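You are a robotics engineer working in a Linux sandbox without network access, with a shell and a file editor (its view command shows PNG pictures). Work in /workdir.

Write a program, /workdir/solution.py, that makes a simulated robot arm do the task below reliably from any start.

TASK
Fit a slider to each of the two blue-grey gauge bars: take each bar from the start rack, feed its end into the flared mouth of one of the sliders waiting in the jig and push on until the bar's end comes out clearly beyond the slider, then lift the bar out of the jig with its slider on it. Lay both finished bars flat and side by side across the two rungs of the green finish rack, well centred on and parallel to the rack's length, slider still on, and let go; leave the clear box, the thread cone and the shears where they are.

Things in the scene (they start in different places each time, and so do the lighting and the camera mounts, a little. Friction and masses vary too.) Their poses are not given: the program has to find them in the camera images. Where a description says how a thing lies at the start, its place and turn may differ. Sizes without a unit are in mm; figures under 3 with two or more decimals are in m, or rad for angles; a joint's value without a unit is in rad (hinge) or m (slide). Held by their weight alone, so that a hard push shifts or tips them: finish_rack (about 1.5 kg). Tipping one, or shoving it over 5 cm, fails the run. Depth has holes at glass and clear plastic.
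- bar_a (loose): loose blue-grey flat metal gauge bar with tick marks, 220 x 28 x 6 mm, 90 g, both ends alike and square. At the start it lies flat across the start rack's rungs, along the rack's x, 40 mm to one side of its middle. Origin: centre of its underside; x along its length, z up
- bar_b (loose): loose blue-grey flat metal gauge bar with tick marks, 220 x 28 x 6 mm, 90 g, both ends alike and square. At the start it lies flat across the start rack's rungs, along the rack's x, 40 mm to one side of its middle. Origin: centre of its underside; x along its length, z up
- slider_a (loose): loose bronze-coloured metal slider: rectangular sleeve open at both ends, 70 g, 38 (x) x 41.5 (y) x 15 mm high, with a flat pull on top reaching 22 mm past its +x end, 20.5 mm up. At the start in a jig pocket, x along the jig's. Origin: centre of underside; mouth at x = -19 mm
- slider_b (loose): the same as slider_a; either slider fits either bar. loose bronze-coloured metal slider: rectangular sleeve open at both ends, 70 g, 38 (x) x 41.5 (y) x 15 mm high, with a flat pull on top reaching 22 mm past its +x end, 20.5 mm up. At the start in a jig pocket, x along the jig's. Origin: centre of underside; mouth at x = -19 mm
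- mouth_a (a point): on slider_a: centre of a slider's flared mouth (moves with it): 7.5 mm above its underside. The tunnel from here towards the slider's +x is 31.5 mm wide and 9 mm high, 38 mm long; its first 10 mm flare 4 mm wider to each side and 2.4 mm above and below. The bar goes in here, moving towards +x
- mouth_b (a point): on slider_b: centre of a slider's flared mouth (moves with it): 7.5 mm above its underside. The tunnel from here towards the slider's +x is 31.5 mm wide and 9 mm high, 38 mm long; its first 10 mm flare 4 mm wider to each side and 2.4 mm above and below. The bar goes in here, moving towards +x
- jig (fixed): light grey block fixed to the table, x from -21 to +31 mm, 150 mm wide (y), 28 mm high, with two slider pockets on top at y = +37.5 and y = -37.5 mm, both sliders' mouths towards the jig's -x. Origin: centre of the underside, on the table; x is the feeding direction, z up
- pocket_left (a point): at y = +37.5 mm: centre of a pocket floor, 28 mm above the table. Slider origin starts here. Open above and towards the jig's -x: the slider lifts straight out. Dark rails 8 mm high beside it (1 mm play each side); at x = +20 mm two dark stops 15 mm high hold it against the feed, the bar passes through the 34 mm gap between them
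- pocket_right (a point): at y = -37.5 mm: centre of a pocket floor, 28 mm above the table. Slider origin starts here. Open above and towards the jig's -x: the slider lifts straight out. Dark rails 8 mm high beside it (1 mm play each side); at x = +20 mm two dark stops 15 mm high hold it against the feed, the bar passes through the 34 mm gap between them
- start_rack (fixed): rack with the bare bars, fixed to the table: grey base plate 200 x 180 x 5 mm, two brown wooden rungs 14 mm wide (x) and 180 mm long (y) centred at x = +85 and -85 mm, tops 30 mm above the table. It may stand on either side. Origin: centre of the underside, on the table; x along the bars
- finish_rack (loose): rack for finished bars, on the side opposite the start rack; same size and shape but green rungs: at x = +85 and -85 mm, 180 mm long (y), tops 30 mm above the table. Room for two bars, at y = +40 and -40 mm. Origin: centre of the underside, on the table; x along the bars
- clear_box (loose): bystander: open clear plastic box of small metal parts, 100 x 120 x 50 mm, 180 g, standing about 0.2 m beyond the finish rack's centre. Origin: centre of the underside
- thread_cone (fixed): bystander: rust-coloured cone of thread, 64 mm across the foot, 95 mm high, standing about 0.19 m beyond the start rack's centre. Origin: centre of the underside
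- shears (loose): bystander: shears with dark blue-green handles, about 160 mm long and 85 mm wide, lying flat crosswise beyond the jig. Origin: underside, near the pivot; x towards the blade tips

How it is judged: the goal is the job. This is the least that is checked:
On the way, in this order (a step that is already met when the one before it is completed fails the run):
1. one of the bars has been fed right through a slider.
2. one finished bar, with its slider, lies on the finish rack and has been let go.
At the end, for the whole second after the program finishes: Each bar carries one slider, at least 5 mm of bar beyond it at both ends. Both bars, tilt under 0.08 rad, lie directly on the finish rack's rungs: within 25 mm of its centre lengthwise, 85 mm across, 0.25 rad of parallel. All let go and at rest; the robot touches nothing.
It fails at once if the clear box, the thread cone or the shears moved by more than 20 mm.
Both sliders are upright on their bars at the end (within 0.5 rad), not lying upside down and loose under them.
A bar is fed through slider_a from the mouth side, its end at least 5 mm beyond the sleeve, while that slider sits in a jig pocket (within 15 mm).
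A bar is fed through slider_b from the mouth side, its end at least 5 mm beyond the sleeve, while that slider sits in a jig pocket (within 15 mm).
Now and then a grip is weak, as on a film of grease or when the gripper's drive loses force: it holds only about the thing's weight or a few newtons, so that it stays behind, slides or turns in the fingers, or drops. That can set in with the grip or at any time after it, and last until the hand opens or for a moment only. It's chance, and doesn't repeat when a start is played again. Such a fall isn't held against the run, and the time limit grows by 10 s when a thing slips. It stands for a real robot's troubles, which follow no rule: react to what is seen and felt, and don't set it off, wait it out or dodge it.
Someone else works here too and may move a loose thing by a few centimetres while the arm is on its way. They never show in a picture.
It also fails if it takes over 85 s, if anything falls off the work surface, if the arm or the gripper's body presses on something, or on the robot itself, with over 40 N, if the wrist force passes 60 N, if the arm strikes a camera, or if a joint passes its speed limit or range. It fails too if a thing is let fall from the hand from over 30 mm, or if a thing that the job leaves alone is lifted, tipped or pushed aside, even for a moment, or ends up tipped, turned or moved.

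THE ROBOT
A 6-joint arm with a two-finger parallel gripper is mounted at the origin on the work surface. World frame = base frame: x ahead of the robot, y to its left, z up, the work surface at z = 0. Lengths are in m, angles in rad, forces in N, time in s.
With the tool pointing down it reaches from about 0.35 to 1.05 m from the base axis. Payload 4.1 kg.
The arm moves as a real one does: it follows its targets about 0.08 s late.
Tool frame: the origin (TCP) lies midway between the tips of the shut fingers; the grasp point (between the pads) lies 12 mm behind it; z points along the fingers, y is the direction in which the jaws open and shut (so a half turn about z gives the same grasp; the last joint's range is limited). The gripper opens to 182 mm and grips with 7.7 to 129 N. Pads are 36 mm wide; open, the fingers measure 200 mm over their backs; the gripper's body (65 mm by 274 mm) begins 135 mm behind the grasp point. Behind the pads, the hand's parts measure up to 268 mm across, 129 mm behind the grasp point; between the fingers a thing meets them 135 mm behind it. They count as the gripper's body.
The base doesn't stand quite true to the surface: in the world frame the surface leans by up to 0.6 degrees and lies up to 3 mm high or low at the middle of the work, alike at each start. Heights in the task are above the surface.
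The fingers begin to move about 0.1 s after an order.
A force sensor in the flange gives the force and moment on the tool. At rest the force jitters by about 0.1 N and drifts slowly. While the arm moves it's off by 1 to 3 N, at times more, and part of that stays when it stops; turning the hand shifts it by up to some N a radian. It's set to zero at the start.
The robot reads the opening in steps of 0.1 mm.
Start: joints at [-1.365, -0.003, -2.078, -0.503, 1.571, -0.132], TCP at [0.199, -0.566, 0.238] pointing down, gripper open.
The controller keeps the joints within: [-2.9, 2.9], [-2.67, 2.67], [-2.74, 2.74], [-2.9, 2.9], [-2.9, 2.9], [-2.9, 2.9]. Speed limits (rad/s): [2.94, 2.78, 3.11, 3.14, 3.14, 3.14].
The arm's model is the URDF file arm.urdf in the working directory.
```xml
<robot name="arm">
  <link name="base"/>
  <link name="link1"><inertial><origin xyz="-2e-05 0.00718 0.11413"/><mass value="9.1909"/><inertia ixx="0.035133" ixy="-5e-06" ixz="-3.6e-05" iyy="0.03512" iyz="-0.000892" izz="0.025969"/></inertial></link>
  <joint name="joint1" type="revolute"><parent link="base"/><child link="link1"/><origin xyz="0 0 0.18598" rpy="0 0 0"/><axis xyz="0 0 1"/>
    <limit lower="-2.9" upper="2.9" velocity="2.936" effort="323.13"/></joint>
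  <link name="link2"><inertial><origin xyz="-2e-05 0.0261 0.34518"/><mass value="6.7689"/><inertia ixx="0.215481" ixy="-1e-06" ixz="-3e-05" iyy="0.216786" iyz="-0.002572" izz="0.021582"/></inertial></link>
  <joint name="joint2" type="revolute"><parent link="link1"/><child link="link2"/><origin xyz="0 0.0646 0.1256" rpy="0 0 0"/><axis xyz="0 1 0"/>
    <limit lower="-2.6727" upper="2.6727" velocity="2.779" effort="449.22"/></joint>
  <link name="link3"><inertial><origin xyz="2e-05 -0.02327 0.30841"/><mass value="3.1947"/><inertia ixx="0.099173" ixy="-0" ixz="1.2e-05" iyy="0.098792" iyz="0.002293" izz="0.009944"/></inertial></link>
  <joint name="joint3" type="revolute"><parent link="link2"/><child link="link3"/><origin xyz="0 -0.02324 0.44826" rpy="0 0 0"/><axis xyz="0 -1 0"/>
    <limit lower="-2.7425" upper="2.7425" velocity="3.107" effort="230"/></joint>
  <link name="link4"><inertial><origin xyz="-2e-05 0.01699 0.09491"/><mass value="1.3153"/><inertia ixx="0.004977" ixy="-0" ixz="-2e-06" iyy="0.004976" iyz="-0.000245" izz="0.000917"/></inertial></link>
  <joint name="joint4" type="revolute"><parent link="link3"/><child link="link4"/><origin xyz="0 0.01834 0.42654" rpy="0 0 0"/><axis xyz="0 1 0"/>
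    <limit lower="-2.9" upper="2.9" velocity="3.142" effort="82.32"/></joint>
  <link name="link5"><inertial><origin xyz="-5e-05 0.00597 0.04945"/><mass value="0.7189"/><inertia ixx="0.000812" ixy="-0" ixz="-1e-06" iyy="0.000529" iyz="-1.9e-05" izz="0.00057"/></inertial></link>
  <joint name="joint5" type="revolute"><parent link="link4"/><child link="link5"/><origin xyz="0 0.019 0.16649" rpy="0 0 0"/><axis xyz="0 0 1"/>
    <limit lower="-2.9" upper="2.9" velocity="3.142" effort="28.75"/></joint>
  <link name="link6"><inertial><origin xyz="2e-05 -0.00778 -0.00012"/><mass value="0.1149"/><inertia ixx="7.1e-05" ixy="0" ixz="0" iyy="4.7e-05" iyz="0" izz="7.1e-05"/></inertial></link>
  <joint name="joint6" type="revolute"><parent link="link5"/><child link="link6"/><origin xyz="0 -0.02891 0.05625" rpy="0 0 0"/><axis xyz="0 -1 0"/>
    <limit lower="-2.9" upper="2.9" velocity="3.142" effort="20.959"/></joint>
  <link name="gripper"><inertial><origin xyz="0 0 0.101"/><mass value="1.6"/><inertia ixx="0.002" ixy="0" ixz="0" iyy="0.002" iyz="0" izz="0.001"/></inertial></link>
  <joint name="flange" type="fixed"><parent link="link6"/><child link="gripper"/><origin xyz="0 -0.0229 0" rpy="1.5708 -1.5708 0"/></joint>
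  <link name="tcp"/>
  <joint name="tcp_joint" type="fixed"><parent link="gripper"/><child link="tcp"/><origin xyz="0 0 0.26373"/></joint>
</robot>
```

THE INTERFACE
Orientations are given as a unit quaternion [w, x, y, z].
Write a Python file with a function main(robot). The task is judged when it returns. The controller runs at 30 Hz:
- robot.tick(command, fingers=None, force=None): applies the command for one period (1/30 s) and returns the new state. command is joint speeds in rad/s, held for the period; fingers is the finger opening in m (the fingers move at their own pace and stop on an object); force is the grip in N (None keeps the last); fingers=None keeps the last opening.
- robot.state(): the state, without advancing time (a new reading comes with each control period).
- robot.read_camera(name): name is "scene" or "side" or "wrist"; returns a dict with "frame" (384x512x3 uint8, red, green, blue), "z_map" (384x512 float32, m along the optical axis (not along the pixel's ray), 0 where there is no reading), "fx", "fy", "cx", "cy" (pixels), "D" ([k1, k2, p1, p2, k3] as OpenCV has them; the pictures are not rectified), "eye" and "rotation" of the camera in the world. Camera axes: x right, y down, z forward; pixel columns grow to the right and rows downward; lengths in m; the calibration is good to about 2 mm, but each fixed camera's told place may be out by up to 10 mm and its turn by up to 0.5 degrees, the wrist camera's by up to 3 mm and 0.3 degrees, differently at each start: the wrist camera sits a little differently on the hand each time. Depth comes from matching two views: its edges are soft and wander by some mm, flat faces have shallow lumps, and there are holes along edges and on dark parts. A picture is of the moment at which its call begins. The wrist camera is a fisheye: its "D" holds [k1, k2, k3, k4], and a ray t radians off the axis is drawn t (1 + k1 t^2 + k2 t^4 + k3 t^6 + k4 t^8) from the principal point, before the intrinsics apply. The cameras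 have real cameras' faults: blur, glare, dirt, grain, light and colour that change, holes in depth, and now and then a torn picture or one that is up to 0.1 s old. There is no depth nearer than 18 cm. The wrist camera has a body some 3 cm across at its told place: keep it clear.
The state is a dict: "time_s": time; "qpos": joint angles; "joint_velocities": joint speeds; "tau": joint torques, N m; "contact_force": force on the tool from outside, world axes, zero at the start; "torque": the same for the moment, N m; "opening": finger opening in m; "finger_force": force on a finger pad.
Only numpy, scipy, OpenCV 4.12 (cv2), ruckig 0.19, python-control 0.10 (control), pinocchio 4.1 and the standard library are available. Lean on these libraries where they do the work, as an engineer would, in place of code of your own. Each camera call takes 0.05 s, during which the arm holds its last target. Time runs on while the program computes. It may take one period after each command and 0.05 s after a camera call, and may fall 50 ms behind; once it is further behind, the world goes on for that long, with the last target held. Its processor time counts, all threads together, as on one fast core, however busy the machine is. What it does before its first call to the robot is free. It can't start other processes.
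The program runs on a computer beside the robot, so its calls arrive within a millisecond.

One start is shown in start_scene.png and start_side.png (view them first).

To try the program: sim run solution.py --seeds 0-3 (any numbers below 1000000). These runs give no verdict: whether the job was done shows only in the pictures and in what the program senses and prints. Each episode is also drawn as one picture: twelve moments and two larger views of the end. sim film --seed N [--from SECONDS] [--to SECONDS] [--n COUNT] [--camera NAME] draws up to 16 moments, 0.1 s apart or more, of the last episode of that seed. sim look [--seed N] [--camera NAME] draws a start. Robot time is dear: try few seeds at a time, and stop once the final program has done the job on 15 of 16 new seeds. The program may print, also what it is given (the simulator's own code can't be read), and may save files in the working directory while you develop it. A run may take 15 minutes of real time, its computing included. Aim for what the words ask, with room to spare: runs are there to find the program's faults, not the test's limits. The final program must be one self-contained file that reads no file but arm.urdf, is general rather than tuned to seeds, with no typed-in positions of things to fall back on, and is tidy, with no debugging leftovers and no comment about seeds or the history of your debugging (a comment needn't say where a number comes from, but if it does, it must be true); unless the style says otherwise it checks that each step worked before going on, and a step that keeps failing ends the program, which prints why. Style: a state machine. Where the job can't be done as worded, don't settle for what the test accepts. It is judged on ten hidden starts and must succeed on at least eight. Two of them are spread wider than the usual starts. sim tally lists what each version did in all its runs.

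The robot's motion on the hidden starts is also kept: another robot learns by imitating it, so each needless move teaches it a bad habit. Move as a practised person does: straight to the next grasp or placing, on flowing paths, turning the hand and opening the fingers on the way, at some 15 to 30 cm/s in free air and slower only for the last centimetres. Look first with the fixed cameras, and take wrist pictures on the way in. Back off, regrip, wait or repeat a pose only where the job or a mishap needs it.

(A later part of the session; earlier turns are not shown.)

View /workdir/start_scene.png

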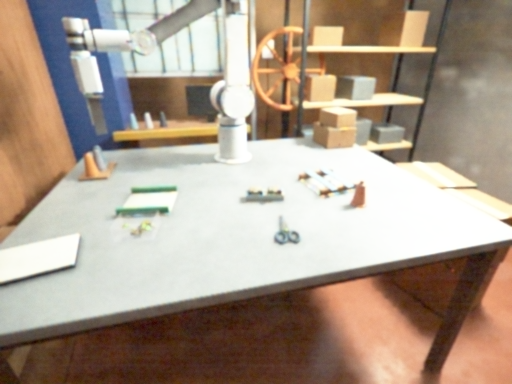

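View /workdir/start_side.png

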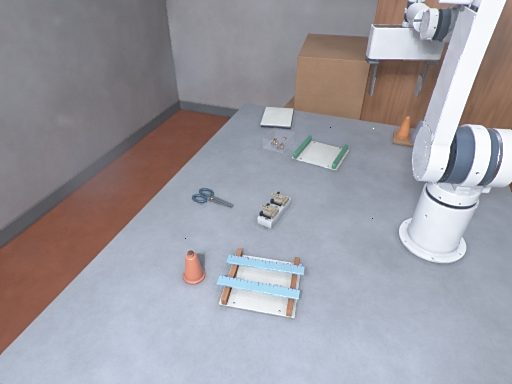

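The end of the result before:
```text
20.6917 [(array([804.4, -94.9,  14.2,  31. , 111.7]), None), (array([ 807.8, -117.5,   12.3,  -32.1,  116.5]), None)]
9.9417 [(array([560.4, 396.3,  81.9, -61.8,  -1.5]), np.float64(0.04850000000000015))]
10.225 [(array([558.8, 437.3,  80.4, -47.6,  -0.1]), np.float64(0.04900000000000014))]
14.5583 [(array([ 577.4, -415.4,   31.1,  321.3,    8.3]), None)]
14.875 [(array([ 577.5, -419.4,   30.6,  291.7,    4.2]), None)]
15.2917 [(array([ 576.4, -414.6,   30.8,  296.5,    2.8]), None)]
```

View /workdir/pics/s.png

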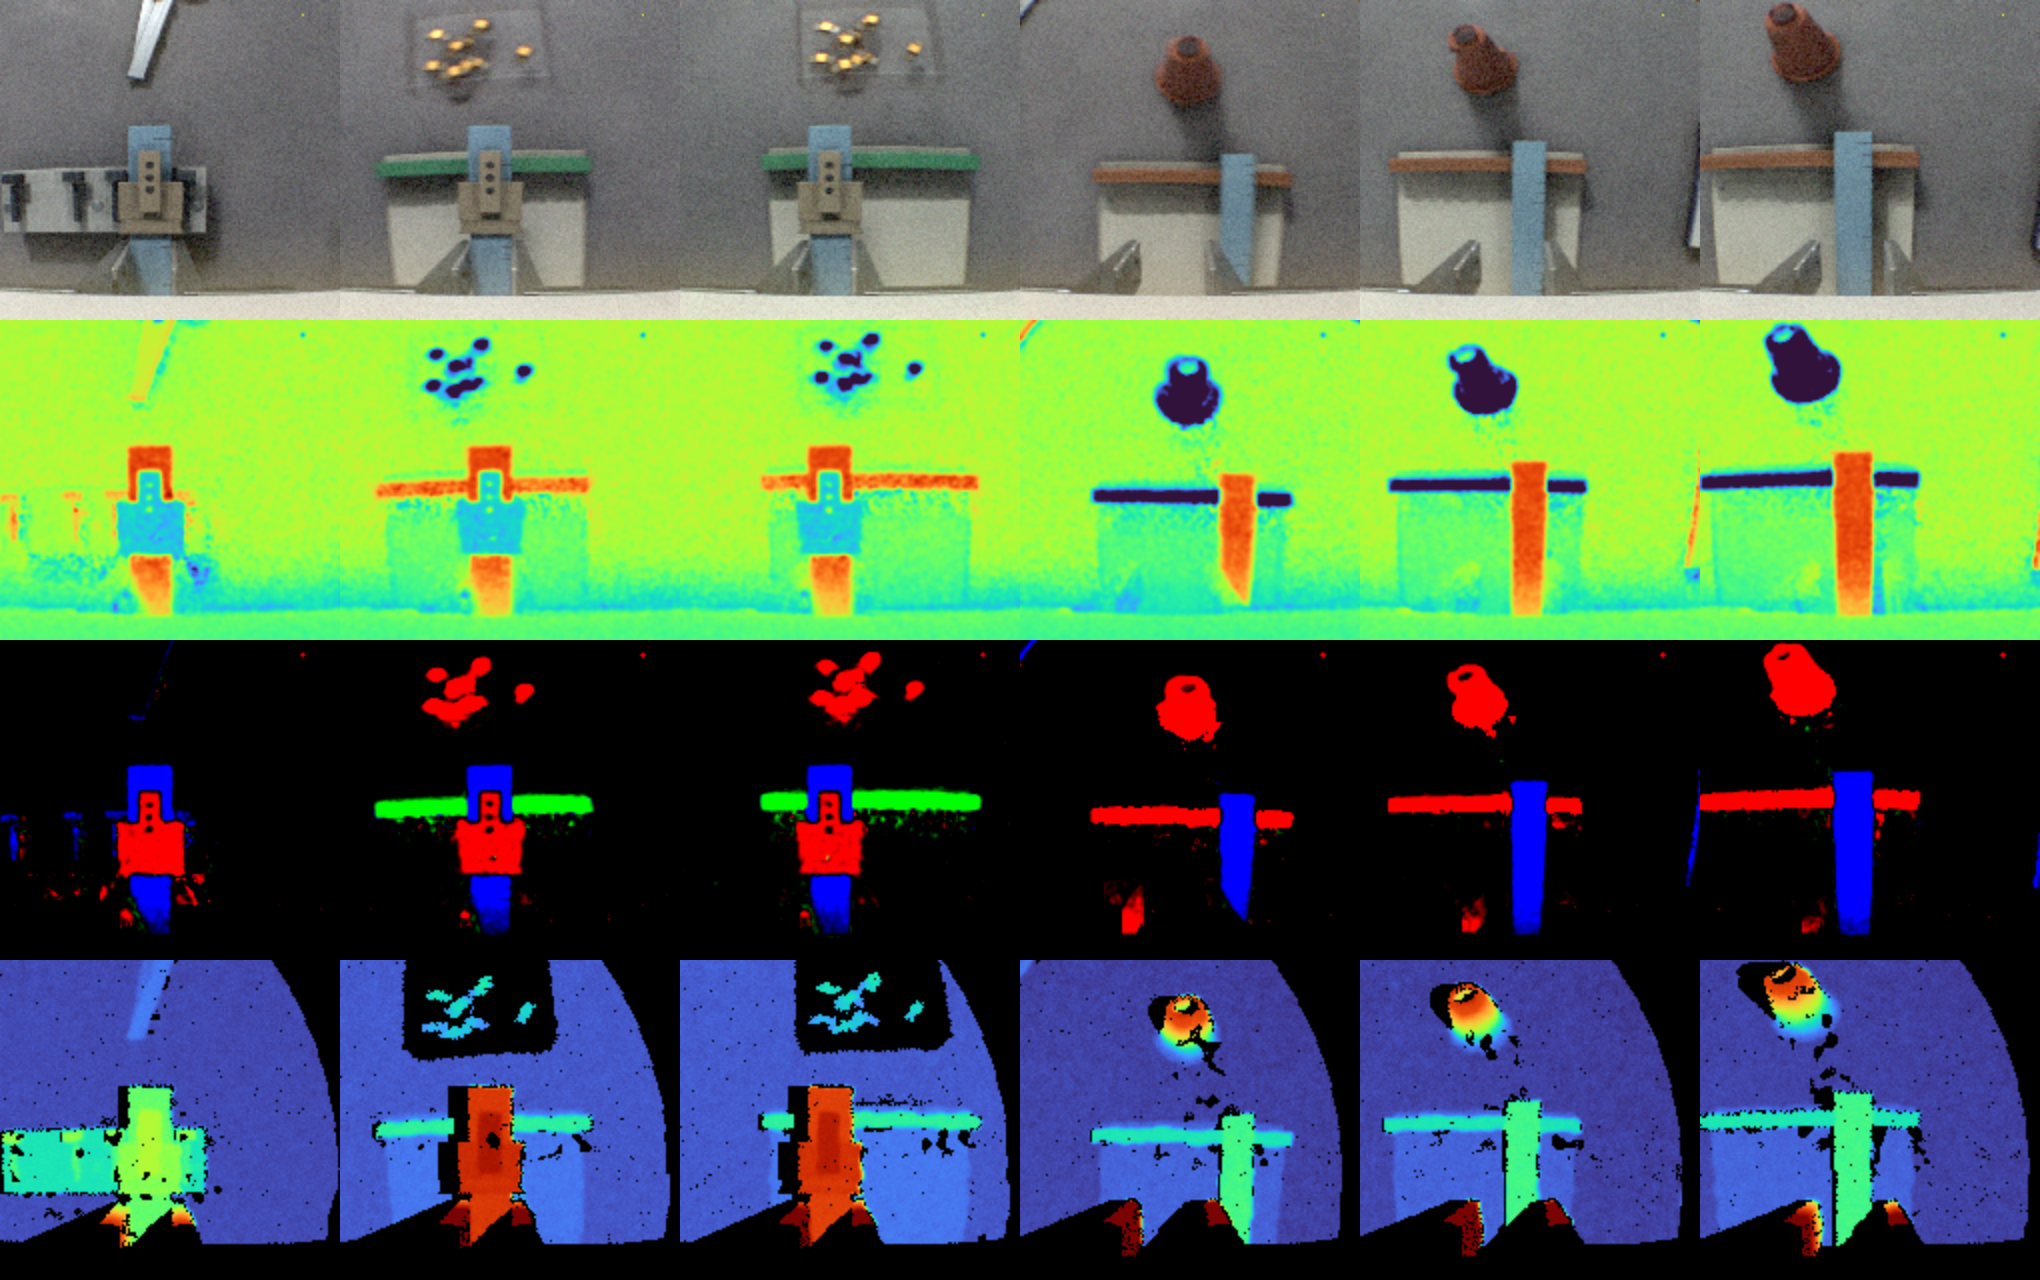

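```bash
cd /workdir; cp solution.py dev/v1_solution.py; python3 - <<'E'
s=open('solution.py').read()
def rep(a,b):
    global s
    assert s.count(a)==1,a
    s=s.replace(a,b)
def between(a,b,new):
    global s
    i=s.index(a);j=s.index(b,i);s=s[:i]+new+s[j:]

rep('''FAST, GENTLE, FEED, CREEP = 0.28, 0.13, 0.06, 0.015   # m/s
''','''FAST, GENTLE, FEED, CREEP = 0.28, 0.13, 0.065, 0.015   # m/s
''')
rep('''STAND_OFF = 0.022        # from the bar's end to the mouth when the feed starts
''','''ENTRY = (BAR_LENGTH + SLEEVE_LENGTH) / 2 + 0.022    # the same distance before the feed
''')
between('        low = (self.valid','        self.height = cv2.transform','''        low = (self.valid & (np.abs(z) < 0.03))[::3, ::3]
        ground = self.points[::3, ::3][low]
        if len(ground) < 200:
            raise Mishap("the table cannot be made out", "again")
        self.table = fit_plane(ground, (0, 0, np.percentile(ground[:, 2], 35)), (0.008, 0.004, 0.003, 0.0025))
''')
between('def find_slider_on','def find_finish_rack','''def find_slider_on(picture, pose):
    """Where along a bar a sleeve hides it, or None."""
    xs = np.arange(-0.15, 0.15, 0.001)
    flanks = to_world(pose, grid(xs, [-0.012, -0.010, 0.010, 0.012], 0.006))
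    not_below = picture.sample(picture.points, flanks)[..., 2] > flanks[..., 2] - 0.012
    cover = (picture.sample(picture.bronze, flanks) * not_below).mean(1)
    cover = np.convolve(cover, np.ones(39) / 39, "same") * (np.abs(xs) < (BAR_LENGTH + SLEEVE_LENGTH) / 2)
    return float(xs[cover > cover.max() - 0.03].mean()) if cover.max() > 0.65 else None


def pull_shows(picture, bar):
    """Whether a bar's slider is the right way up."""
    xs = np.linspace(SLEEVE_LENGTH / 2 + 0.004, PULL_TIP - 0.002, 12)
    pulls = [to_world(bar.pose, grid(bar.slider + way * xs, [-0.004, 0.004], 0.012)) for way in (1, -1)]
    return max(picture.sample(picture.bronze, pull).mean() for pull in pulls) > 0.3


def fit_bar(picture, strip, yaw):
    """The bar in a strip of blue points, placed by its front end as the hand may hide the rest; or None."""
    pose = frame(*np.median(strip, axis=0), yaw)
    side_view = to_local(pose, strip)[:, (0, 2)]
    slope, in_line = find_strip(side_view, 0.008, np.arange(-1.0, 1.0, 0.02))
    strip = strip[in_line]
    pose = frame(*strip.mean(0), yaw, -slope)
    xs = np.sort(to_local(pose, strip)[:, 0])
    xs = max(np.split(xs, np.flatnonzero(np.diff(xs) > SLEEVE_LENGTH + 0.012) + 1), key=len)
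    if len(xs) < 100:
        return None
    pose, found = fit_outline(picture, picture.tint, pose * frame(xs[-5] - BAR_LENGTH / 2, 0, -BAR_THICKNESS / 2),
                              BAR_OUTLINE, (0.007, 0.003))
    local = to_local(pose, strip) - (0, 0, BAR_THICKNESS / 2)
    core = local[(np.abs(local[:, :2]) < (BAR_LENGTH / 2 - 0.004, BAR_WIDTH / 2 - 0.004)).all(1)]
    slope, _, rise = fit_plane(core, (0, 0, 0), (0.006, 0.003, 0.002))
    pose = pose * frame(z=rise, pitch=-np.arctan(slope))
    front_half = to_world(pose, grid(np.linspace(0, 0.105, 22), [-0.009, 0, 0.009], BAR_THICKNESS / 2))
    filled = (picture.sample(picture.blue, front_half) + picture.sample(picture.bronze, front_half)).mean()
    return Bar(pose, find_slider_on(picture, pose)) if found.sum() >= 9 and filled > 0.6 else None


def find_bars(picture, heading):
    """The bars in a wrist picture, each with its x within a quarter turn of the heading."""
    points = picture.points_of(picture.blue, 0.003, 0.25)
    bars = []
    for _ in range(4):
        if len(points) < 120 or len(bars) == 2:
            break
        yaw, inside = find_strip(points, BAR_WIDTH, heading + np.arange(-np.pi / 2, np.pi / 2, 0.03))
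        bar = fit_bar(picture, points[inside], yaw) if inside.sum() >= 120 else None
        if bar:
            bars.append(bar)
            inside = (np.abs(to_local(bar.pose, points)) < (BAR_LENGTH / 2 + 0.01, BAR_WIDTH, 1)).all(1)
        points = points[~inside]
    return bars


''')
between('    right, left = np.percentile','    return picture.level(x, y, RACKED','''    right, left = np.percentile(to_local(rung, points[inside])[:, 1], (0.5, 99.5))
    if not RUNG_LENGTH - 0.06 < left - right < RUNG_LENGTH + 0.02:
        return None
    middle = (left + right) / 2
    if left - right < RUNG_LENGTH - 0.008:      # the carried bar hides the end that is under the camera
        hidden_left = to_local(rung, picture.pose.translation)[1] > middle
        middle = right + RUNG_LENGTH / 2 if hidden_left else left - RUNG_LENGTH / 2
    x, y, _, yaw, _ = coords(rung * frame(-RUNG_X, middle))
''')
rep('''    xs, ys = np.arange(-0.06, 0.08, 0.002), np.arange(min(pockets) - 0.056, max(pockets) + 0.056, 0.002)
''','''    xs, ys = np.arange(-0.07, 0.08, 0.002), np.arange(-0.1, 0.1, 0.002)
''')
rep('''    ys = np.arange(min(ys[0], -0.04), max(ys[-1], 0.04), 0.002)
''','')
rep('''    view *= np.abs(ys[:, None] - pockets).min(1) < 0.056
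''','''    view *= np.abs(ys[:, None] - pockets).min(1) < 0.06
''')
rep('''        self.plan.synchronization = Synchronization.No
''','')
rep('''        self.axes = np.eye(5)
        self.plan.current_position = self.plan.target_position''','''        self.axes = np.eye(5)
        self.plan.synchronization = Synchronization.No
        self.plan.current_position = self.plan.target_position''')
rep('''    def step(self):
''','''    def ease_to(self, goal):
        """From rest, go slowly to a pose with all axes in step."""
        self.across(goal, FEED)
        self.vertically(goal.translation[2], FEED / 2)
        self.plan.synchronization = Synchronization.Phase
        self.run()
        self.plan.synchronization = Synchronization.No

    def land(self, z, firm=False):
        """Go down to a height, creeping at the end, and stop on touching. `firm` ignores a light touch before that."""
        calm = self.force[2]
        self.vertically(min(z + 0.004, self.position[2]))
        self.run(until=lambda: self.drop < 0.002 and self.gap < 0.002)
        self.vertically(z, CREEP)
        self.run(until=lambda: self.force[2] > calm + 6.0)
        if self.drop > 1e-5:
            self.freeze()
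            self.vertically(self.position[2] + 0.0005, CREEP)

    def step(self):
''')
rep('''    def land(self, z, firm=False):
        """Go down to a height, creeping at the end, and stop on touching. `firm` ignores a light touch before that."""
        calm = self.force[2]
        self.vertically(min(z + 0.004, self.position[2]))
        self.run(until=lambda: self.drop < 0.002 and self.gap < 0.002)
''','''    def land(self, z, slowly=0.004):
        """Go down to a height, creeping over the last stretch, and stop there or on touching."""
        calm = self.force[2]
        self.vertically(min(z + slowly, self.position[2]))
        self.run(until=lambda: self.drop < 0.002 and self.gap < 0.002)
        self.watch = None
''')
between('class Job:','KINEMATICS = Kinematics()','''def finger_room(lean):
    """How far behind a slider's centre the pads' centre must be for the fingers to clear it and the jig."""
    return JIG_BACK + PAD_WIDTH / 2 / np.cos(lean) + 0.012 * abs(np.tan(lean)) + 0.006


@dataclass
class Grasp:
    hand: pin.SE3           # in the bar's frame
    touch: bool = False     # the fingertips feel for what the bar lies on


class Job:
    """The state machine. Each state is a method that returns the next state's name.

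    survey -> pick -> align -> push -> place -> inspect -> pick (second bar) ... -> done.
    After a mishap: back_out, restage or search.
    """
    TRIES = 4

    def __init__(self, robot, kinematics):
        self.robot = robot
        self.arm = Arm(robot, kinematics)
        self.cameras = {}
        self.start = self.finish = self.jig = None
        self.tall = None            # points of things that reach the cruising height
        self.side = 0.0             # sign of the jig's y towards the start rack
        self.finished = 0           # bars done
        self.jig_measured = False
        self.bar = None             # the bar being worked on, as last seen lying
        self.other = None           # the other bar
        self.home = None            # the place on the start rack that the bar came from
        self.grasp = None
        self.held = None            # the bar in the hand, in the hand's frame
        self.gripped = None         # its pose there when the fingers had just closed
        self.tail_up = 0.0          # pitch of the bar during the feed

    def run(self):
        state, failures = "survey", Counter()
        while state != "done":
            self.report(state)
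            try:
                state = getattr(self, state)()
            except Mishap as mishap:
                self.report(f"{state} failed: {mishap}")
                failures[state, self.finished] += 1
                self.arm.watch = None
                self.arm.brake()
                if mishap.then is None or failures[state, self.finished] >= self.TRIES:
                    self.arm.wait(0.5)
                    self.report(f"giving up in {state}: {mishap}")
                    return
                state = state if mishap.then == "again" else mishap.then
        self.report("done: both bars lie on the finish rack with their sliders on")

    def report(self, text):
        print(f"{self.robot.state()['time_s']:5.1f} s  {text}")

    # ------------------------------------------------------------------------ states

    def survey(self):
        """Find the layout. Bars, pockets and places are used in the order that keeps the feed lanes clear."""
        known = {}
        for name in ("side", "scene"):
            if len(known) < 3:
                picture = self.shoot(name, (0.6, 0.0), 0.7)
                find_layout(picture, known)
        if len(known) < 3:
            raise Mishap(f"the fixed cameras show only {sorted(known)}", "again")
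        self.start, self.finish, self.jig = known["start"], known["finish"], known["jig"]
        tall = picture.valid & (picture.height > 0.065) & (picture.height < 0.13)
        self.tall = picture.points[cv2.medianBlur(tall.astype("u1"), 3).astype(bool) & tall]
        self.side = np.sign(self.jig.actInv(self.start).translation[1])
        self.home = self.start * frame(y=-self.side * SLOT_Y)
        self.bar, self.other = Bar(self.home), Bar(self.start * frame(y=self.side * SLOT_Y))
        return "pick"

    def pick(self):
        """Take the bar from wherever it lies."""
        arm = self.arm
        arm.fingers = OPENING
        self.tail_up = 0.02 if self.lane_crosses_rung() else 0.0

        def sight(picture):
            bar = self.identify(find_bars(picture, coords(self.bar.pose)[3]), self.bar.pose, 0.07)
            if bar is None:
                return None
            shift = np.abs(coords(self.bar.pose.actInv(bar.pose)))
            self.bar = bar
            if self.grasp is None or np.any(shift > (0.008, 0.008, 0.008, 0.08, 0.05)):
                self.grasp = self.choose_grasp(picture)
            return bar.pose * self.grasp.hand

        goal = self.approach(self.bar.pose * (self.grasp or self.choose_grasp()).hand, sight, "the bar", "search")
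        if self.grasp.touch:
            arm.land(goal.translation[2] - 0.005, slowly=0.011)
        arm.run(until=lambda: arm.drop < 0.001 and arm.gap < 0.001)
        arm.watch, arm.fingers, self.grasp = None, 0.0, None
        arm.wait(0.8, until=self.holding)
        if not self.holding():
            raise Mishap(f"the fingers closed to {arm.state['opening'] * 1000:.0f} mm", "search")
        if not self.examine():
            raise Mishap("no bar is to be seen between the fingers", "search")
        self.gripped = self.held.pose
        if self.in_pocket(arm.hand * self.held.pose):
            self.guard(20.0, "search")
            arm.ease_to(self.in_lane(self.behind_slider()))
            return "push"
        self.lift()
        return "align" if self.held.slider is None else "place"

    def align(self):
        """Bring the bar's end before the slider's mouth."""
        arm = self.arm

        def sight(picture):
            if self.measure_hold(picture) and self.slipped():
                raise Mishap("the bar has slipped in the fingers", "restage")
            both = self.finished == 0 and not self.jig_measured
            jig = find_sliders(picture, self.jig, [self.pocket, -self.pocket] if both else [self.pocket], both)
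            if jig is None:
                return None
            self.jig = jig
            return self.in_lane(ENTRY)

        if self.feed_end() > SLIDER_LIMIT - 0.004 or not arm.reaches(self.in_lane(ENTRY), 0.03):
            raise Mishap("this grip will not do for feeding", "restage")
        self.approach(self.in_lane(ENTRY), sight, "the slider", "restage")
        arm.run(until=lambda: arm.drop < 0.002)
        goal = self.in_lane(ENTRY)
        seen = sight(self.look())
        if seen is not None and np.linalg.norm(seen.translation - goal.translation) > 0.002:
            arm.run()
            sight(self.look())
        self.jig_measured = True
        return "push"

    def push(self):
        """Feed the bar through the slider and lift both out of the jig."""
        arm = self.arm
        self.guard(12.0, "back_out")
        goal = self.in_lane(min(self.feed_end(), self.behind_slider()))
        arm.across(goal, FEED, heading=coords(self.jig)[3])
        arm.vertically(goal.translation[2])
        arm.run()
        if not self.examine(with_slider=True) or self.held.slider > SLIDER_LIMIT + 0.015:
            raise Mishap("the bar's end has not come through the slider", "back_out")
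        if self.slipped() or self.held.slider > SLIDER_LIMIT + 0.005:
            self.let_go()
            raise Mishap("the bar has slipped during the feed", "search")
        self.lift()
        return "place"

    def place(self):
        """Lay the bar on the finish rack, its slider between the rungs."""
        arm = self.arm

        def hand_for(setback):
            return self.hand_to_lay(self.finish * frame(-setback, self.free_slot()))

        def setback():
            return max(0.002, self.held.slider - SLIDER_LIMIT + 0.007)

        def sight(picture):
            slider = self.held.slider
            self.measure_hold(picture)
            if self.held.slider is None:
                self.held.slider = slider
            rack = find_finish_rack(picture, self.finish)
            if rack is None:
                return None
            self.finish = rack
            return hand_for(setback())

        goal = self.approach(hand_for(setback()), sight, "the finish rack", "again")
        self.guard(18.0, "search")
        if setback() > 0.012:       # the slider has slid outwards: let the far rung hold it back
            arm.vertically(goal.translation[2] + 0.0025)
            arm.run()
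            goal = hand_for(max(0.002, self.feed_end() - SLIDER_LIMIT - 0.004))
            self.guard(8.0, "search")
            arm.across(goal, FEED)
            arm.run()
        arm.land(goal.translation[2])
        self.let_go()
        return "inspect"

    def inspect(self):
        """On the way up, check how the finished bars lie."""
        arm = self.arm
        self.rise()
        for _ in range(3):
            picture = self.look()
            self.finish = find_finish_rack(picture, self.finish) or self.finish
            bar = self.identify(find_bars(picture, coords(self.finish)[3]), self.bar.pose, 0.05)
            if bar and self.well_laid(bar):
                break
            arm.wait(0.2)
        else:
            raise Mishap("the bar does not lie as it should", "search")
        if self.finished == 0:
            self.finished = 1
            self.home = self.start * frame(y=self.side * SLOT_Y)
            self.bar, self.other = self.other, bar
            return "pick"
        if not self.well_laid(self.other):
            self.bar, self.other = self.other, bar
            raise Mishap("the other bar has been shifted", "search")
        arm.run()
        return "done"

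    def back_out(self):
        """Draw the bar back out of the slider."""
        arm = self.arm
        self.guard(25.0, "search")
        arm.across(arm.hand * self.held.pose * frame(self.behind_slider() - ENTRY) * self.held.pose.inverse(), FEED)
        arm.run()
        if not self.examine():
            raise Mishap("the bar is out of sight", "restage")
        if self.held.slider is not None:        # it has come along
            return "push"
        return "restage" if self.slipped() else "align"

    def restage(self):
        """Lay the bare bar back on the start rack, to take a fresh grip."""
        def sight(picture):
            self.measure_hold(picture)
            x, y, _, yaw, _ = coords(self.home)
            return self.hand_to_lay(picture.level(x, y, RACKED_HEIGHT, yaw))

        goal = self.approach(self.hand_to_lay(self.home), sight, "the start rack", "again")
        self.guard(18.0, "search")
        self.arm.land(goal.translation[2])
        self.let_go()
        self.rise()
        return "pick"

    def search(self):
        """Go up and find the bar again."""
        arm = self.arm
        if self.held and self.holding():
            self.rise()
            self.examine()
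            return "restage" if self.held.slider is None else "place"
        self.let_go()
        self.rise()
        x, y, _, yaw, _ = coords(self.bar.pose)
        for back, height in ((0.03, 0.15), (0.09, 0.24)):
            view = frame(x, y, height, np.clip(yaw, -1.2, 1.2)) * frame(-back)
            view.translation[:2] *= max(1, 0.4 / np.linalg.norm(view.translation[:2]))
            arm.vertically(height, FAST)
            arm.run(until=lambda: arm.position[2] > 0.11)
            arm.across(view)
            arm.run()
            picture = self.look(radius=2 * height)
            bar = self.identify(find_bars(picture, coords(view)[3]), self.bar.pose, 0.4)
            if bar:
                break
        else:
            raise Mishap("the bar is nowhere to be seen", "again")
        if bar.slider is not None and bar.slider < -0.01:
            bar = Bar(bar.pose * frame(yaw=np.pi), -bar.slider)
        if bar.slider is not None and bar.slider < 0.08 and not pull_shows(picture, bar):
            raise Mishap("the bar lies with its slider upside down", "again")
        self.bar = bar
        self.grasp = self.choose_grasp(picture)
        return "pick"

    # ------------------------------------------------------------------------ looking and feeling

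    def shoot(self, name, centre, radius):
        shot = self.robot.read_camera(name)
        if name not in self.cameras:
            self.cameras[name] = Camera(shot)
        return Picture(self.cameras[name], shot, centre, radius)

    def look(self, radius=0.26):
        """A wrist picture of what lies under and ahead of the hand."""
        self.arm.state = self.robot.state()
        return self.shoot("wrist", (self.arm.hand * frame(0.06)).translation, radius)

    def identify(self, bars, expected, reach):
        """Of the bars seen, the one being worked on, or None. Keeps track of the other one."""
        bars = sorted(bars, key=lambda bar: apart(bar.pose, expected) - apart(bar.pose, self.other.pose))
        if len(bars) == 2 or (bars and apart(bars[0].pose, self.other.pose) < min(0.05, apart(bars[0].pose, expected))):
            self.note_other(bars.pop())
        return bars[0] if bars and apart(bars[0].pose, expected) < reach else None

    def note_other(self, bar):
        if apart(bar.pose, self.other.pose) < 0.1:
            self.other = Bar(bar.pose, self.other.slider if bar.slider is None else bar.slider)

    def measure_hold(self, picture):
        """Measure how the bar sits in the hand. False if the picture does not show it."""
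        hand, seen = self.arm.hand, False
        for bar in find_bars(picture, coords(hand)[3]):
            _, y, z = bar.pose.actInv(hand * frame(z=0.012)).translation
            if abs(y) < 0.010 and abs(z) < 0.025:
                self.held, self.bar, seen = Bar(hand.actInv(bar.pose), bar.slider), bar, True
                print("   held", np.round(coords(self.held.pose) * 1000, 1), self.held.slider)
            else:
                self.note_other(bar)
        return seen

    def examine(self, with_slider=False):
        """Measure the hold, allowing for a spoilt picture or two."""
        for _ in range(3):
            if self.measure_hold(self.look()) and not (with_slider and self.held.slider is None):
                return True
            self.arm.wait(0.1)
        return False

    def holding(self):
        return abs(self.arm.state["opening"] - BAR_WIDTH) < 0.0015 and self.arm.state["finger_force"] > 0.2

    def slipped(self):
        """Whether the bar has moved in the fingers, or they have lost their force."""
        x, _, z, _, pitch = coords(self.gripped.actInv(self.held.pose))
        return abs(x) > 0.004 or abs(z) > 0.003 or abs(pitch) > 0.03 or self.arm.state["finger_force"] < GRIP_FORCE / 2

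    def well_laid(self, bar):
        x, y, z, yaw, pitch = coords(self.finish.actInv(bar.pose))
        print("   laid", np.round(np.array([x, y, z, yaw, pitch]) * 1000, 1), bar.slider)
        return (bar.slider is not None and abs(x + bar.slider) < SLIDER_LIMIT + 0.003 and abs(x) < 0.016
                and abs(y) < 0.075 and abs(z) < 0.004 and abs(wrap(yaw, np.pi)) < 0.12 and abs(pitch) < 0.03)

    def guard(self, limit, then):
        """From now on, stop on a force over the limit and notice an empty hand."""
        arm, calm = self.arm, self.arm.force

        def watch():
            if self.held and arm.state["opening"] < BAR_WIDTH - 0.005:
                self.bar = Bar(arm.hand * self.held.pose, self.held.slider)
                raise Mishap("the bar has left the fingers", "search")
            if np.linalg.norm(arm.force - calm) > limit:
                arm.freeze()
                raise Mishap(f"an unexpected force of {np.linalg.norm(arm.force - calm):.0f} N", then)

        arm.watch = watch

    # ------------------------------------------------------------------------ geometry

    @property
    def pocket(self):
        """The y of the pocket in use: first the one away from the start rack."""
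        return self.side * POCKET_Y * (1 if self.finished else -1)

    def lane(self, behind):
        """The bar's pose in the feed lane with its centre this far behind the slider's."""
        return self.jig * frame(0, self.pocket, 0.0004, 0, self.tail_up) * frame(-behind)

    def in_lane(self, behind):
        return self.lane(behind) * self.held.pose.inverse()

    def behind_slider(self):
        return -self.lane(0).actInv(self.arm.hand * self.held.pose).translation[0]

    def feed_end(self):
        """How near the fingers let the bar's centre come to the slider's."""
        x, _, _, _, lean = coords(self.held.pose.inverse())
        return max(SLIDER_SEAT, x + finger_room(lean) - 0.002)

    def in_pocket(self, pose):
        """Whether a bar's end is in, or through, the slider in the pocket."""
        pocket = pose.actInv(self.lane(0))
        x, y, z, yaw, _ = coords(pocket)
        return 0 < x < (BAR_LENGTH + SLEEVE_LENGTH) / 2 + 0.004 and abs(y) < 0.007 and abs(z) < 0.012 and abs(yaw) < 0.15

    def lane_crosses_rung(self):
        """Whether the fingers pass over a rung while feeding, so that they must stay above it."""
        rungs = grid([-RUNG_X, RUNG_X], np.linspace(-RUNG_LENGTH / 2, RUNG_LENGTH / 2, 19)).reshape(-1, 3)
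        x, y, _ = to_local(self.lane(0), np.vstack([to_world(rack, rungs) for rack in (self.start, self.finish)])).T
        return np.any((x < 0) & (x > -0.2) & (np.abs(y) < 0.055))

    def free_slot(self):
        """The y at which to lay the bar on the finish rack: the far side first, then beside the other bar."""
        if not self.finished:
            return -self.side * SLOT_Y
        taken = self.finish.actInv(self.other.pose).translation[1]
        return -np.sign(taken) * max(SLOT_Y, 0.064 - abs(taken))

    def hand_to_lay(self, pose):
        """The hand's pose for laying the bar down. Tilt that the wrist cannot undo, the rungs take out."""
        pads = pose * self.held.pose.inverse() * frame(z=0.012)
        x, y, z, yaw, pitch = coords(pads)
        for lean in np.linspace(np.clip(pitch, -0.3, 0.6), 0.4, 8):
            hand = frame(x, y, z, yaw, lean) * frame(z=-0.012)
            if self.arm.reaches(hand, 0.03):
                return hand
        raise Mishap("the rack is out of reach", None)

    def choose_grasp(self, picture=None):
        """Grip near the balance and behind the slider, leaning out as far as the elbow needs, where the fingers fit."""
        arm, bar = self.arm, self.bar
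        feeding = bar.slider is None or self.in_pocket(bar.pose)
        depth = SHALLOW if self.tail_up and feeding else DEEP
        onward = self.lane(ENTRY + 0.01) if bar.slider is None else self.lane(SLIDER_SEAT) if feeding else self.finish
        for lean in np.arange(0, 0.6, 0.05):
            seat = SLIDER_SEAT if bar.slider is None else min(SLIDER_SEAT, bar.slider)
            hand = frame(seat - finger_room(lean), 0, PAD_WIDTH / 2 * np.sin(lean) - depth, 0, lean)
            if arm.reaches(onward * hand) and arm.reaches(bar.pose * hand):
                break
        else:
            raise Mishap("the bar or the feed lane is out of reach", None)
        if picture is None:
            return Grasp(hand)
        fingers = picture.valid & (picture.points[..., 2] > arm.hand.translation[2] - 0.015)
        around = picture.points[picture.valid & ~cv2.dilate(fingers.astype("u1"), np.ones((11, 11))).astype(bool)]
        around = to_local(bar.pose, around[np.linalg.norm(around - bar.pose.translation, axis=1) < 0.13])
        around = around[(np.abs(around[:, 1]) > BAR_WIDTH / 2 + 0.006) & (np.abs(around[:, 1]) < 0.042)]
        options = []
        for along in (0, -0.01, -0.02, -0.03, -0.045) + ((0.02, 0.04) if bar.slider is None else ()):
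            for aside in (0, 0.005, -0.005):
                x, y, z = to_local(frame(along, aside) * hand, around).T
                under = np.sort(z[(np.abs(x) < PAD_WIDTH / 2 + 0.003) & (np.abs(y) < OPENING / 2 + FINGER_THICKNESS + 0.003)])
                raised = max(0.0, under[-8] + 0.003) if len(under) >= 8 else 0.0
                cost = raised + 0.1 * abs(along) + 0.2 * abs(aside) + 0.004 * (along > 0)
                options.append((cost, along, aside, raised))
        _, along, aside, raised = min(options)
        print("   grasp", lean, along, aside, raised)
        if raised > depth + 0.005:
            raise Mishap("there is no room for the fingers beside the bar", "search")
        touch = raised > 0 and depth - raised < SHALLOW
        return Grasp(frame(along, aside, raised - 0.003 * touch) * hand, touch)

    def cruise_height(self, goal=None):
        """The hand's height at which it and the bar clear what stands on the way to the goal."""
        here = self.arm.position
        way = np.linspace(here, here if goal is None else coords(goal), 12)
        z, half = CRUISE + 0.01, 0.03
        if self.held:
            ends = to_world(self.held.pose, np.array([[BAR_LENGTH / 2, 0, 0], [-BAR_LENGTH / 2, 0, 0]]))
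            z = CRUISE - min(to_world(frame(pitch=pitch), ends)[:, 2].min() for pitch in way[(0, -1), 4])
            half = BAR_LENGTH / 2
        for x, y, _, yaw, _ in way:
            if np.any((np.abs(to_local(frame(x, y, 0, yaw), self.tall)[:, :2]) < (half + 0.015, 0.045)).all(1)):
                return z + 0.045
        return z

    # ------------------------------------------------------------------------ moves

    def rise(self):
        """Start going up; returns when the fingers are clear of the bar, or the bar of its seat."""
        arm = self.arm
        self.guard(18.0, "search")
        clear = arm.position[2] + 0.016
        arm.vertically(max(self.cruise_height(), arm.position[2]))
        arm.run(until=lambda: arm.position[2] > clear)

    def lift(self):
        """Take up the bar and check that it comes along. If it slips, put it back for a fresh grip."""
        arm = self.arm
        z, loaded = arm.position[2], self.held.slider is not None
        self.rise()
        if not self.examine(with_slider=loaded) or self.slipped():
            arm.land(z)
            self.let_go()
            raise Mishap("the bar has slipped on being lifted", "search")

    def let_go(self):
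        arm = self.arm
        if self.held and self.holding():
            self.bar = Bar(arm.hand * self.held.pose, self.held.slider)
        arm.watch, arm.fingers, self.held = None, OPENING, None
        arm.wait(0.6, until=lambda: arm.state["opening"] > BAR_WIDTH + 0.006)

    def approach(self, goal, sight, what, unseen):
        """Cross to above a hand pose and start down to it, once two wrist pictures on the way in agree on it.

        `sight` turns a picture into the corrected pose, or None. Returns the last of them.
        """
        arm = self.arm
        self.guard(20.0, "search")
        here, there = arm.position[:2], goal.translation[:2]
        way = there - here
        cruise = self.cruise_height(goal)
        sinking = (arm.position[2] - cruise) * FAST / max(np.linalg.norm(way), 0.01)
        arm.vertically(cruise, np.clip(sinking, 0.03, FAST) if sinking > 0 else GENTLE)
        arm.run(until=lambda: arm.position[2] > cruise - (0.032 if self.held else 0.055))
        nearest = here + np.clip(-here @ way / (way @ way + 1e-9), 0, 1) * way
        room = min(0.45, np.linalg.norm(here), np.linalg.norm(there))
        if np.linalg.norm(nearest) < room - 0.02:      # swing round the base
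            yaw, pitch = (arm.position[3:] + coords(goal)[3:]) / 2
            arm.across(frame(*(nearest * (room + 0.03) / np.linalg.norm(nearest)), 0, yaw, pitch))
            arm.run(until=lambda: arm.gap < 0.12)
        arm.across(goal)
        arm.run(until=lambda: arm.gap < 0.035 and abs(arm.position[3] - coords(goal)[3]) < 0.2)
        last = None
        for _ in range(6):
            seen = sight(self.look())
            print("   seen", None if seen is None else np.round(coords(seen) * 1000, 1))
            if seen is None:
                arm.vertically(max(arm.position[2], goal.translation[2] + 0.035))
                arm.wait(0.25)
                continue
            first = last is None
            agreed = not first and np.all(np.abs(coords(seen) - coords(last)) < (0.004, 0.004, 0.002, 0.03, 0.03))
            goal = last = seen
            z = goal.translation[2]
            arm.across(goal)
            if agreed:
                arm.vertically(z)
                self.guard(10.0, "search")
                return goal
            if first:
                arm.run(until=lambda: arm.gap < 0.022)
                arm.vertically(z)
                arm.run(until=lambda: arm.gap < 0.003 or arm.drop < 0.038)
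            else:
                arm.vertically(z + 0.032)
                arm.run(until=lambda: arm.gap < 0.002 and arm.drop < 0.003)
        raise Mishap(f"no steady sight of {what}", unseen)


''')
rep('''    def reaches(self, hand):
        q = self.kinematics.joints(hand, self.q, rounds=12)
        return self.kinematics.within_limits(q, 0.08) and''','''    def reaches(self, hand, margin=0.08):
        q = self.kinematics.joints(hand, self.q, rounds=12)
        return self.kinematics.within_limits(q, margin) and''')
open('solution.py','w').write(s)
r=open('dev/rec.py').read().replace("pockets=list(j.pockets)","pocket=j.pocket,finished=j.finished,bar=None if j.bar is None else (cp(j.bar.pose),j.bar.slider)")
open('dev/rec.py','w').write(r)
E
cat > dev/t2.py <<'E'
from show import *
import time
for f in sorted(glob.glob('data/r_*.pkl')) if len(sys.argv)<2 else [f'data/r_{k}.pkl' for k in sys.argv[1].split(',')]:
    o=pickle.load(open(f,'rb'));cam=None;print(f)
    for d in o['pics']:
        if d['name']!='wrist':continue
        cam=cam or S.Camera(d);H=S.KINEMATICS.hand(d['state']['qpos']);t=time.time();pic=S.Picture(cam,d,(H*S.frame(.06)).translation,.26)
        B=S.find_bars(pic,S.coords(H)[3])
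        print(d['tag'].ljust(8),'%5.1f'%d['state']['time_s'],'%2.0fms'%((time.time()-t)*1e3),[((S.coords(H.actInv(b.pose))*1e3).round(1).tolist(),b.slider and (round(b.slider*1e3),bool(S.pull_shows(pic,b)))) for b in B])
E
python3 dev/t2.py 79538,81830
```

```text
data/r_79538.pkl
pick       2.0 25ms [([47.1, -54.8, -60.6, 176.8, 2.9], None), ([43.9, 25.9, -60.7, 135.0, 0.8], None)]
pick       2.4 18ms [([-4.9, -75.7, -60.6, 57.7, 6.0], None), ([1.0, 4.8, -60.2, 16.2, 5.5], None)]
pick       3.5 18ms [([-5.0, 2.5, 14.0, 3.1, 1.0], None), ([-10.9, -82.0, 8.2, 41.7, -4.4], None)]
feed       4.9 13ms [([-5.1, 2.7, 13.9, -0.9, -2.5], None)]
feed       5.2 13ms [([-5.1, 2.6, 14.0, 2.3, -0.1], None)]
feed       5.7 12ms [([-5.0, 2.5, 14.0, 0.6, -1.4], None)]
feed       7.7 13ms [([-5.0, 2.6, 13.9, 2.2, -2.9], (49, True))]
feed       8.0 14ms [([-4.6, 2.5, 13.9, 2.8, -2.8], (50, True))]
place      9.9 10ms [([-4.8, 2.5, 13.7, 3.4, -3.3], (49, True))]
place     10.2 11ms [([-4.8, 2.1, 13.9, 8.1, -2.3], (49, True))]
inspect   11.3 11ms [([-2.7, 3.7, 8.2, 7.5, -10.0], (49, True))]
pick      14.6 12ms [([-20.6, -51.8, -59.5, 17.4, 4.2], None)]
pick      14.9 11ms [([-8.5, -7.6, -59.2, -19.1, -2.7], None)]
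pick      15.3 11ms [([-4.9, 2.4, -21.0, 1.4, -1.7], None)]
pick      15.5 11ms [([-4.3, 4.9, -17.5, 2.4, 0.4], None)]
pick      16.6 10ms [([-5.3, 2.5, 13.9, 3.0, -0.4], None)]
feed      17.9 10ms [([-5.2, 2.7, 13.8, -0.0, -0.3], None)]
feed      18.2 11ms [([-5.5, 2.8, 13.9, 1.6, -0.5], None)]
feed      18.7 12ms [([-5.1, 2.5, 14.0, 2.7, 0.4], None)]
feed      20.7 15ms [([-5.2, 2.6, 13.8, 1.9, -3.7], (49, True))]
data/r_81830.pkl
pick       4.0 15ms [([-22.8, 41.3, -57.6, 8.3, -102.6], None), ([-23.8, 120.3, -57.8, 44.3, -101.5], None)]
pick       4.5 13ms [([-8.3, -5.2, -31.0, -1.4, -97.2], None), ([-9.6, 73.9, -31.4, 34.2, -97.2], None)]
pick       5.4 14ms [([-5.5, -0.2, 11.0, -1.0, -98.5], None), ([-4.4, 80.7, 5.5, 30.2, -102.6], None)]
feed       7.3 11ms [([-5.0, -0.3, 11.0, 0.2, -100.9], None)]
feed       7.7 11ms [([-5.4, -0.2, 10.9, 0.2, -100.3], None)]
feed       8.0 10ms [([-5.3, -0.2, 11.0, -1.3, -98.7], None)]
feed      10.0 12ms [([-5.2, -0.2, 10.9, -1.0, -101.4], (51, True))]
feed      10.3 12ms [([-5.2, -0.3, 10.9, 0.1, -101.0], (53, True))]
place     11.4 10ms [([-5.3, -0.2, 10.9, -1.2, -98.7], (51, True))]
place     11.9  9ms [([-5.3, -0.3, 10.8, -0.1, -102.1], (51, True))]
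place     12.0 10ms [([-5.3, -0.3, 11.0, 1.4, -98.8], None)]
inspect   12.9  9ms [([-4.4, -0.5, 3.4, -1.4, -100.9], (51, True))]
pick      16.0  9ms [([1.8, 45.1, -55.8, 13.8, -200.8], None)]
pick      16.3 10ms [([7.9, 6.6, -51.9, 4.6, -199.2], None)]
pick      17.6 10ms [([-4.6, -0.3, 8.6, -1.5, -198.0], None)]
feed      19.5 10ms [([-4.5, -0.3, 8.6, -1.6, -200.5], None)]
feed      19.8 11ms [([-4.2, -0.1, 8.6, -4.1, -200.5], None)]
feed      20.2 10ms [([-4.4, -0.2, 8.8, -3.3, -196.9], None)]
feed      22.2 10ms [([-4.5, -0.3, 8.7, -1.8, -200.5], (51, True))]
feed      22.5 10ms [([-4.5, -0.3, 9.0, -2.4, -196.5], (53, True))]
place     23.6 12ms [([-4.5, -0.3, 8.7, -1.4, -198.3], None), ([10.3, -122.7, -33.3, -7.5, -192.1], (53, True))]
place     23.9 12ms [([-4.4, -0.3, 8.5, -0.8, -200.6], (51, True)), ([6.3, -85.5, -33.7, -15.9, -189.8], (51, True))]
place     24.2 12ms [([1.3, -80.3, -29.4, -23.3, -193.5], (51, True)), ([-4.5, -0.5, 8.7, 0.7, -199.8], (51, True))]
inspect   25.3 12ms [([-1.3, -1.3, 1.2, -0.9, -202.7], (51, True)), ([-2.9, -81.1, 1.4, -9.4, -199.7], (52, True))]
```

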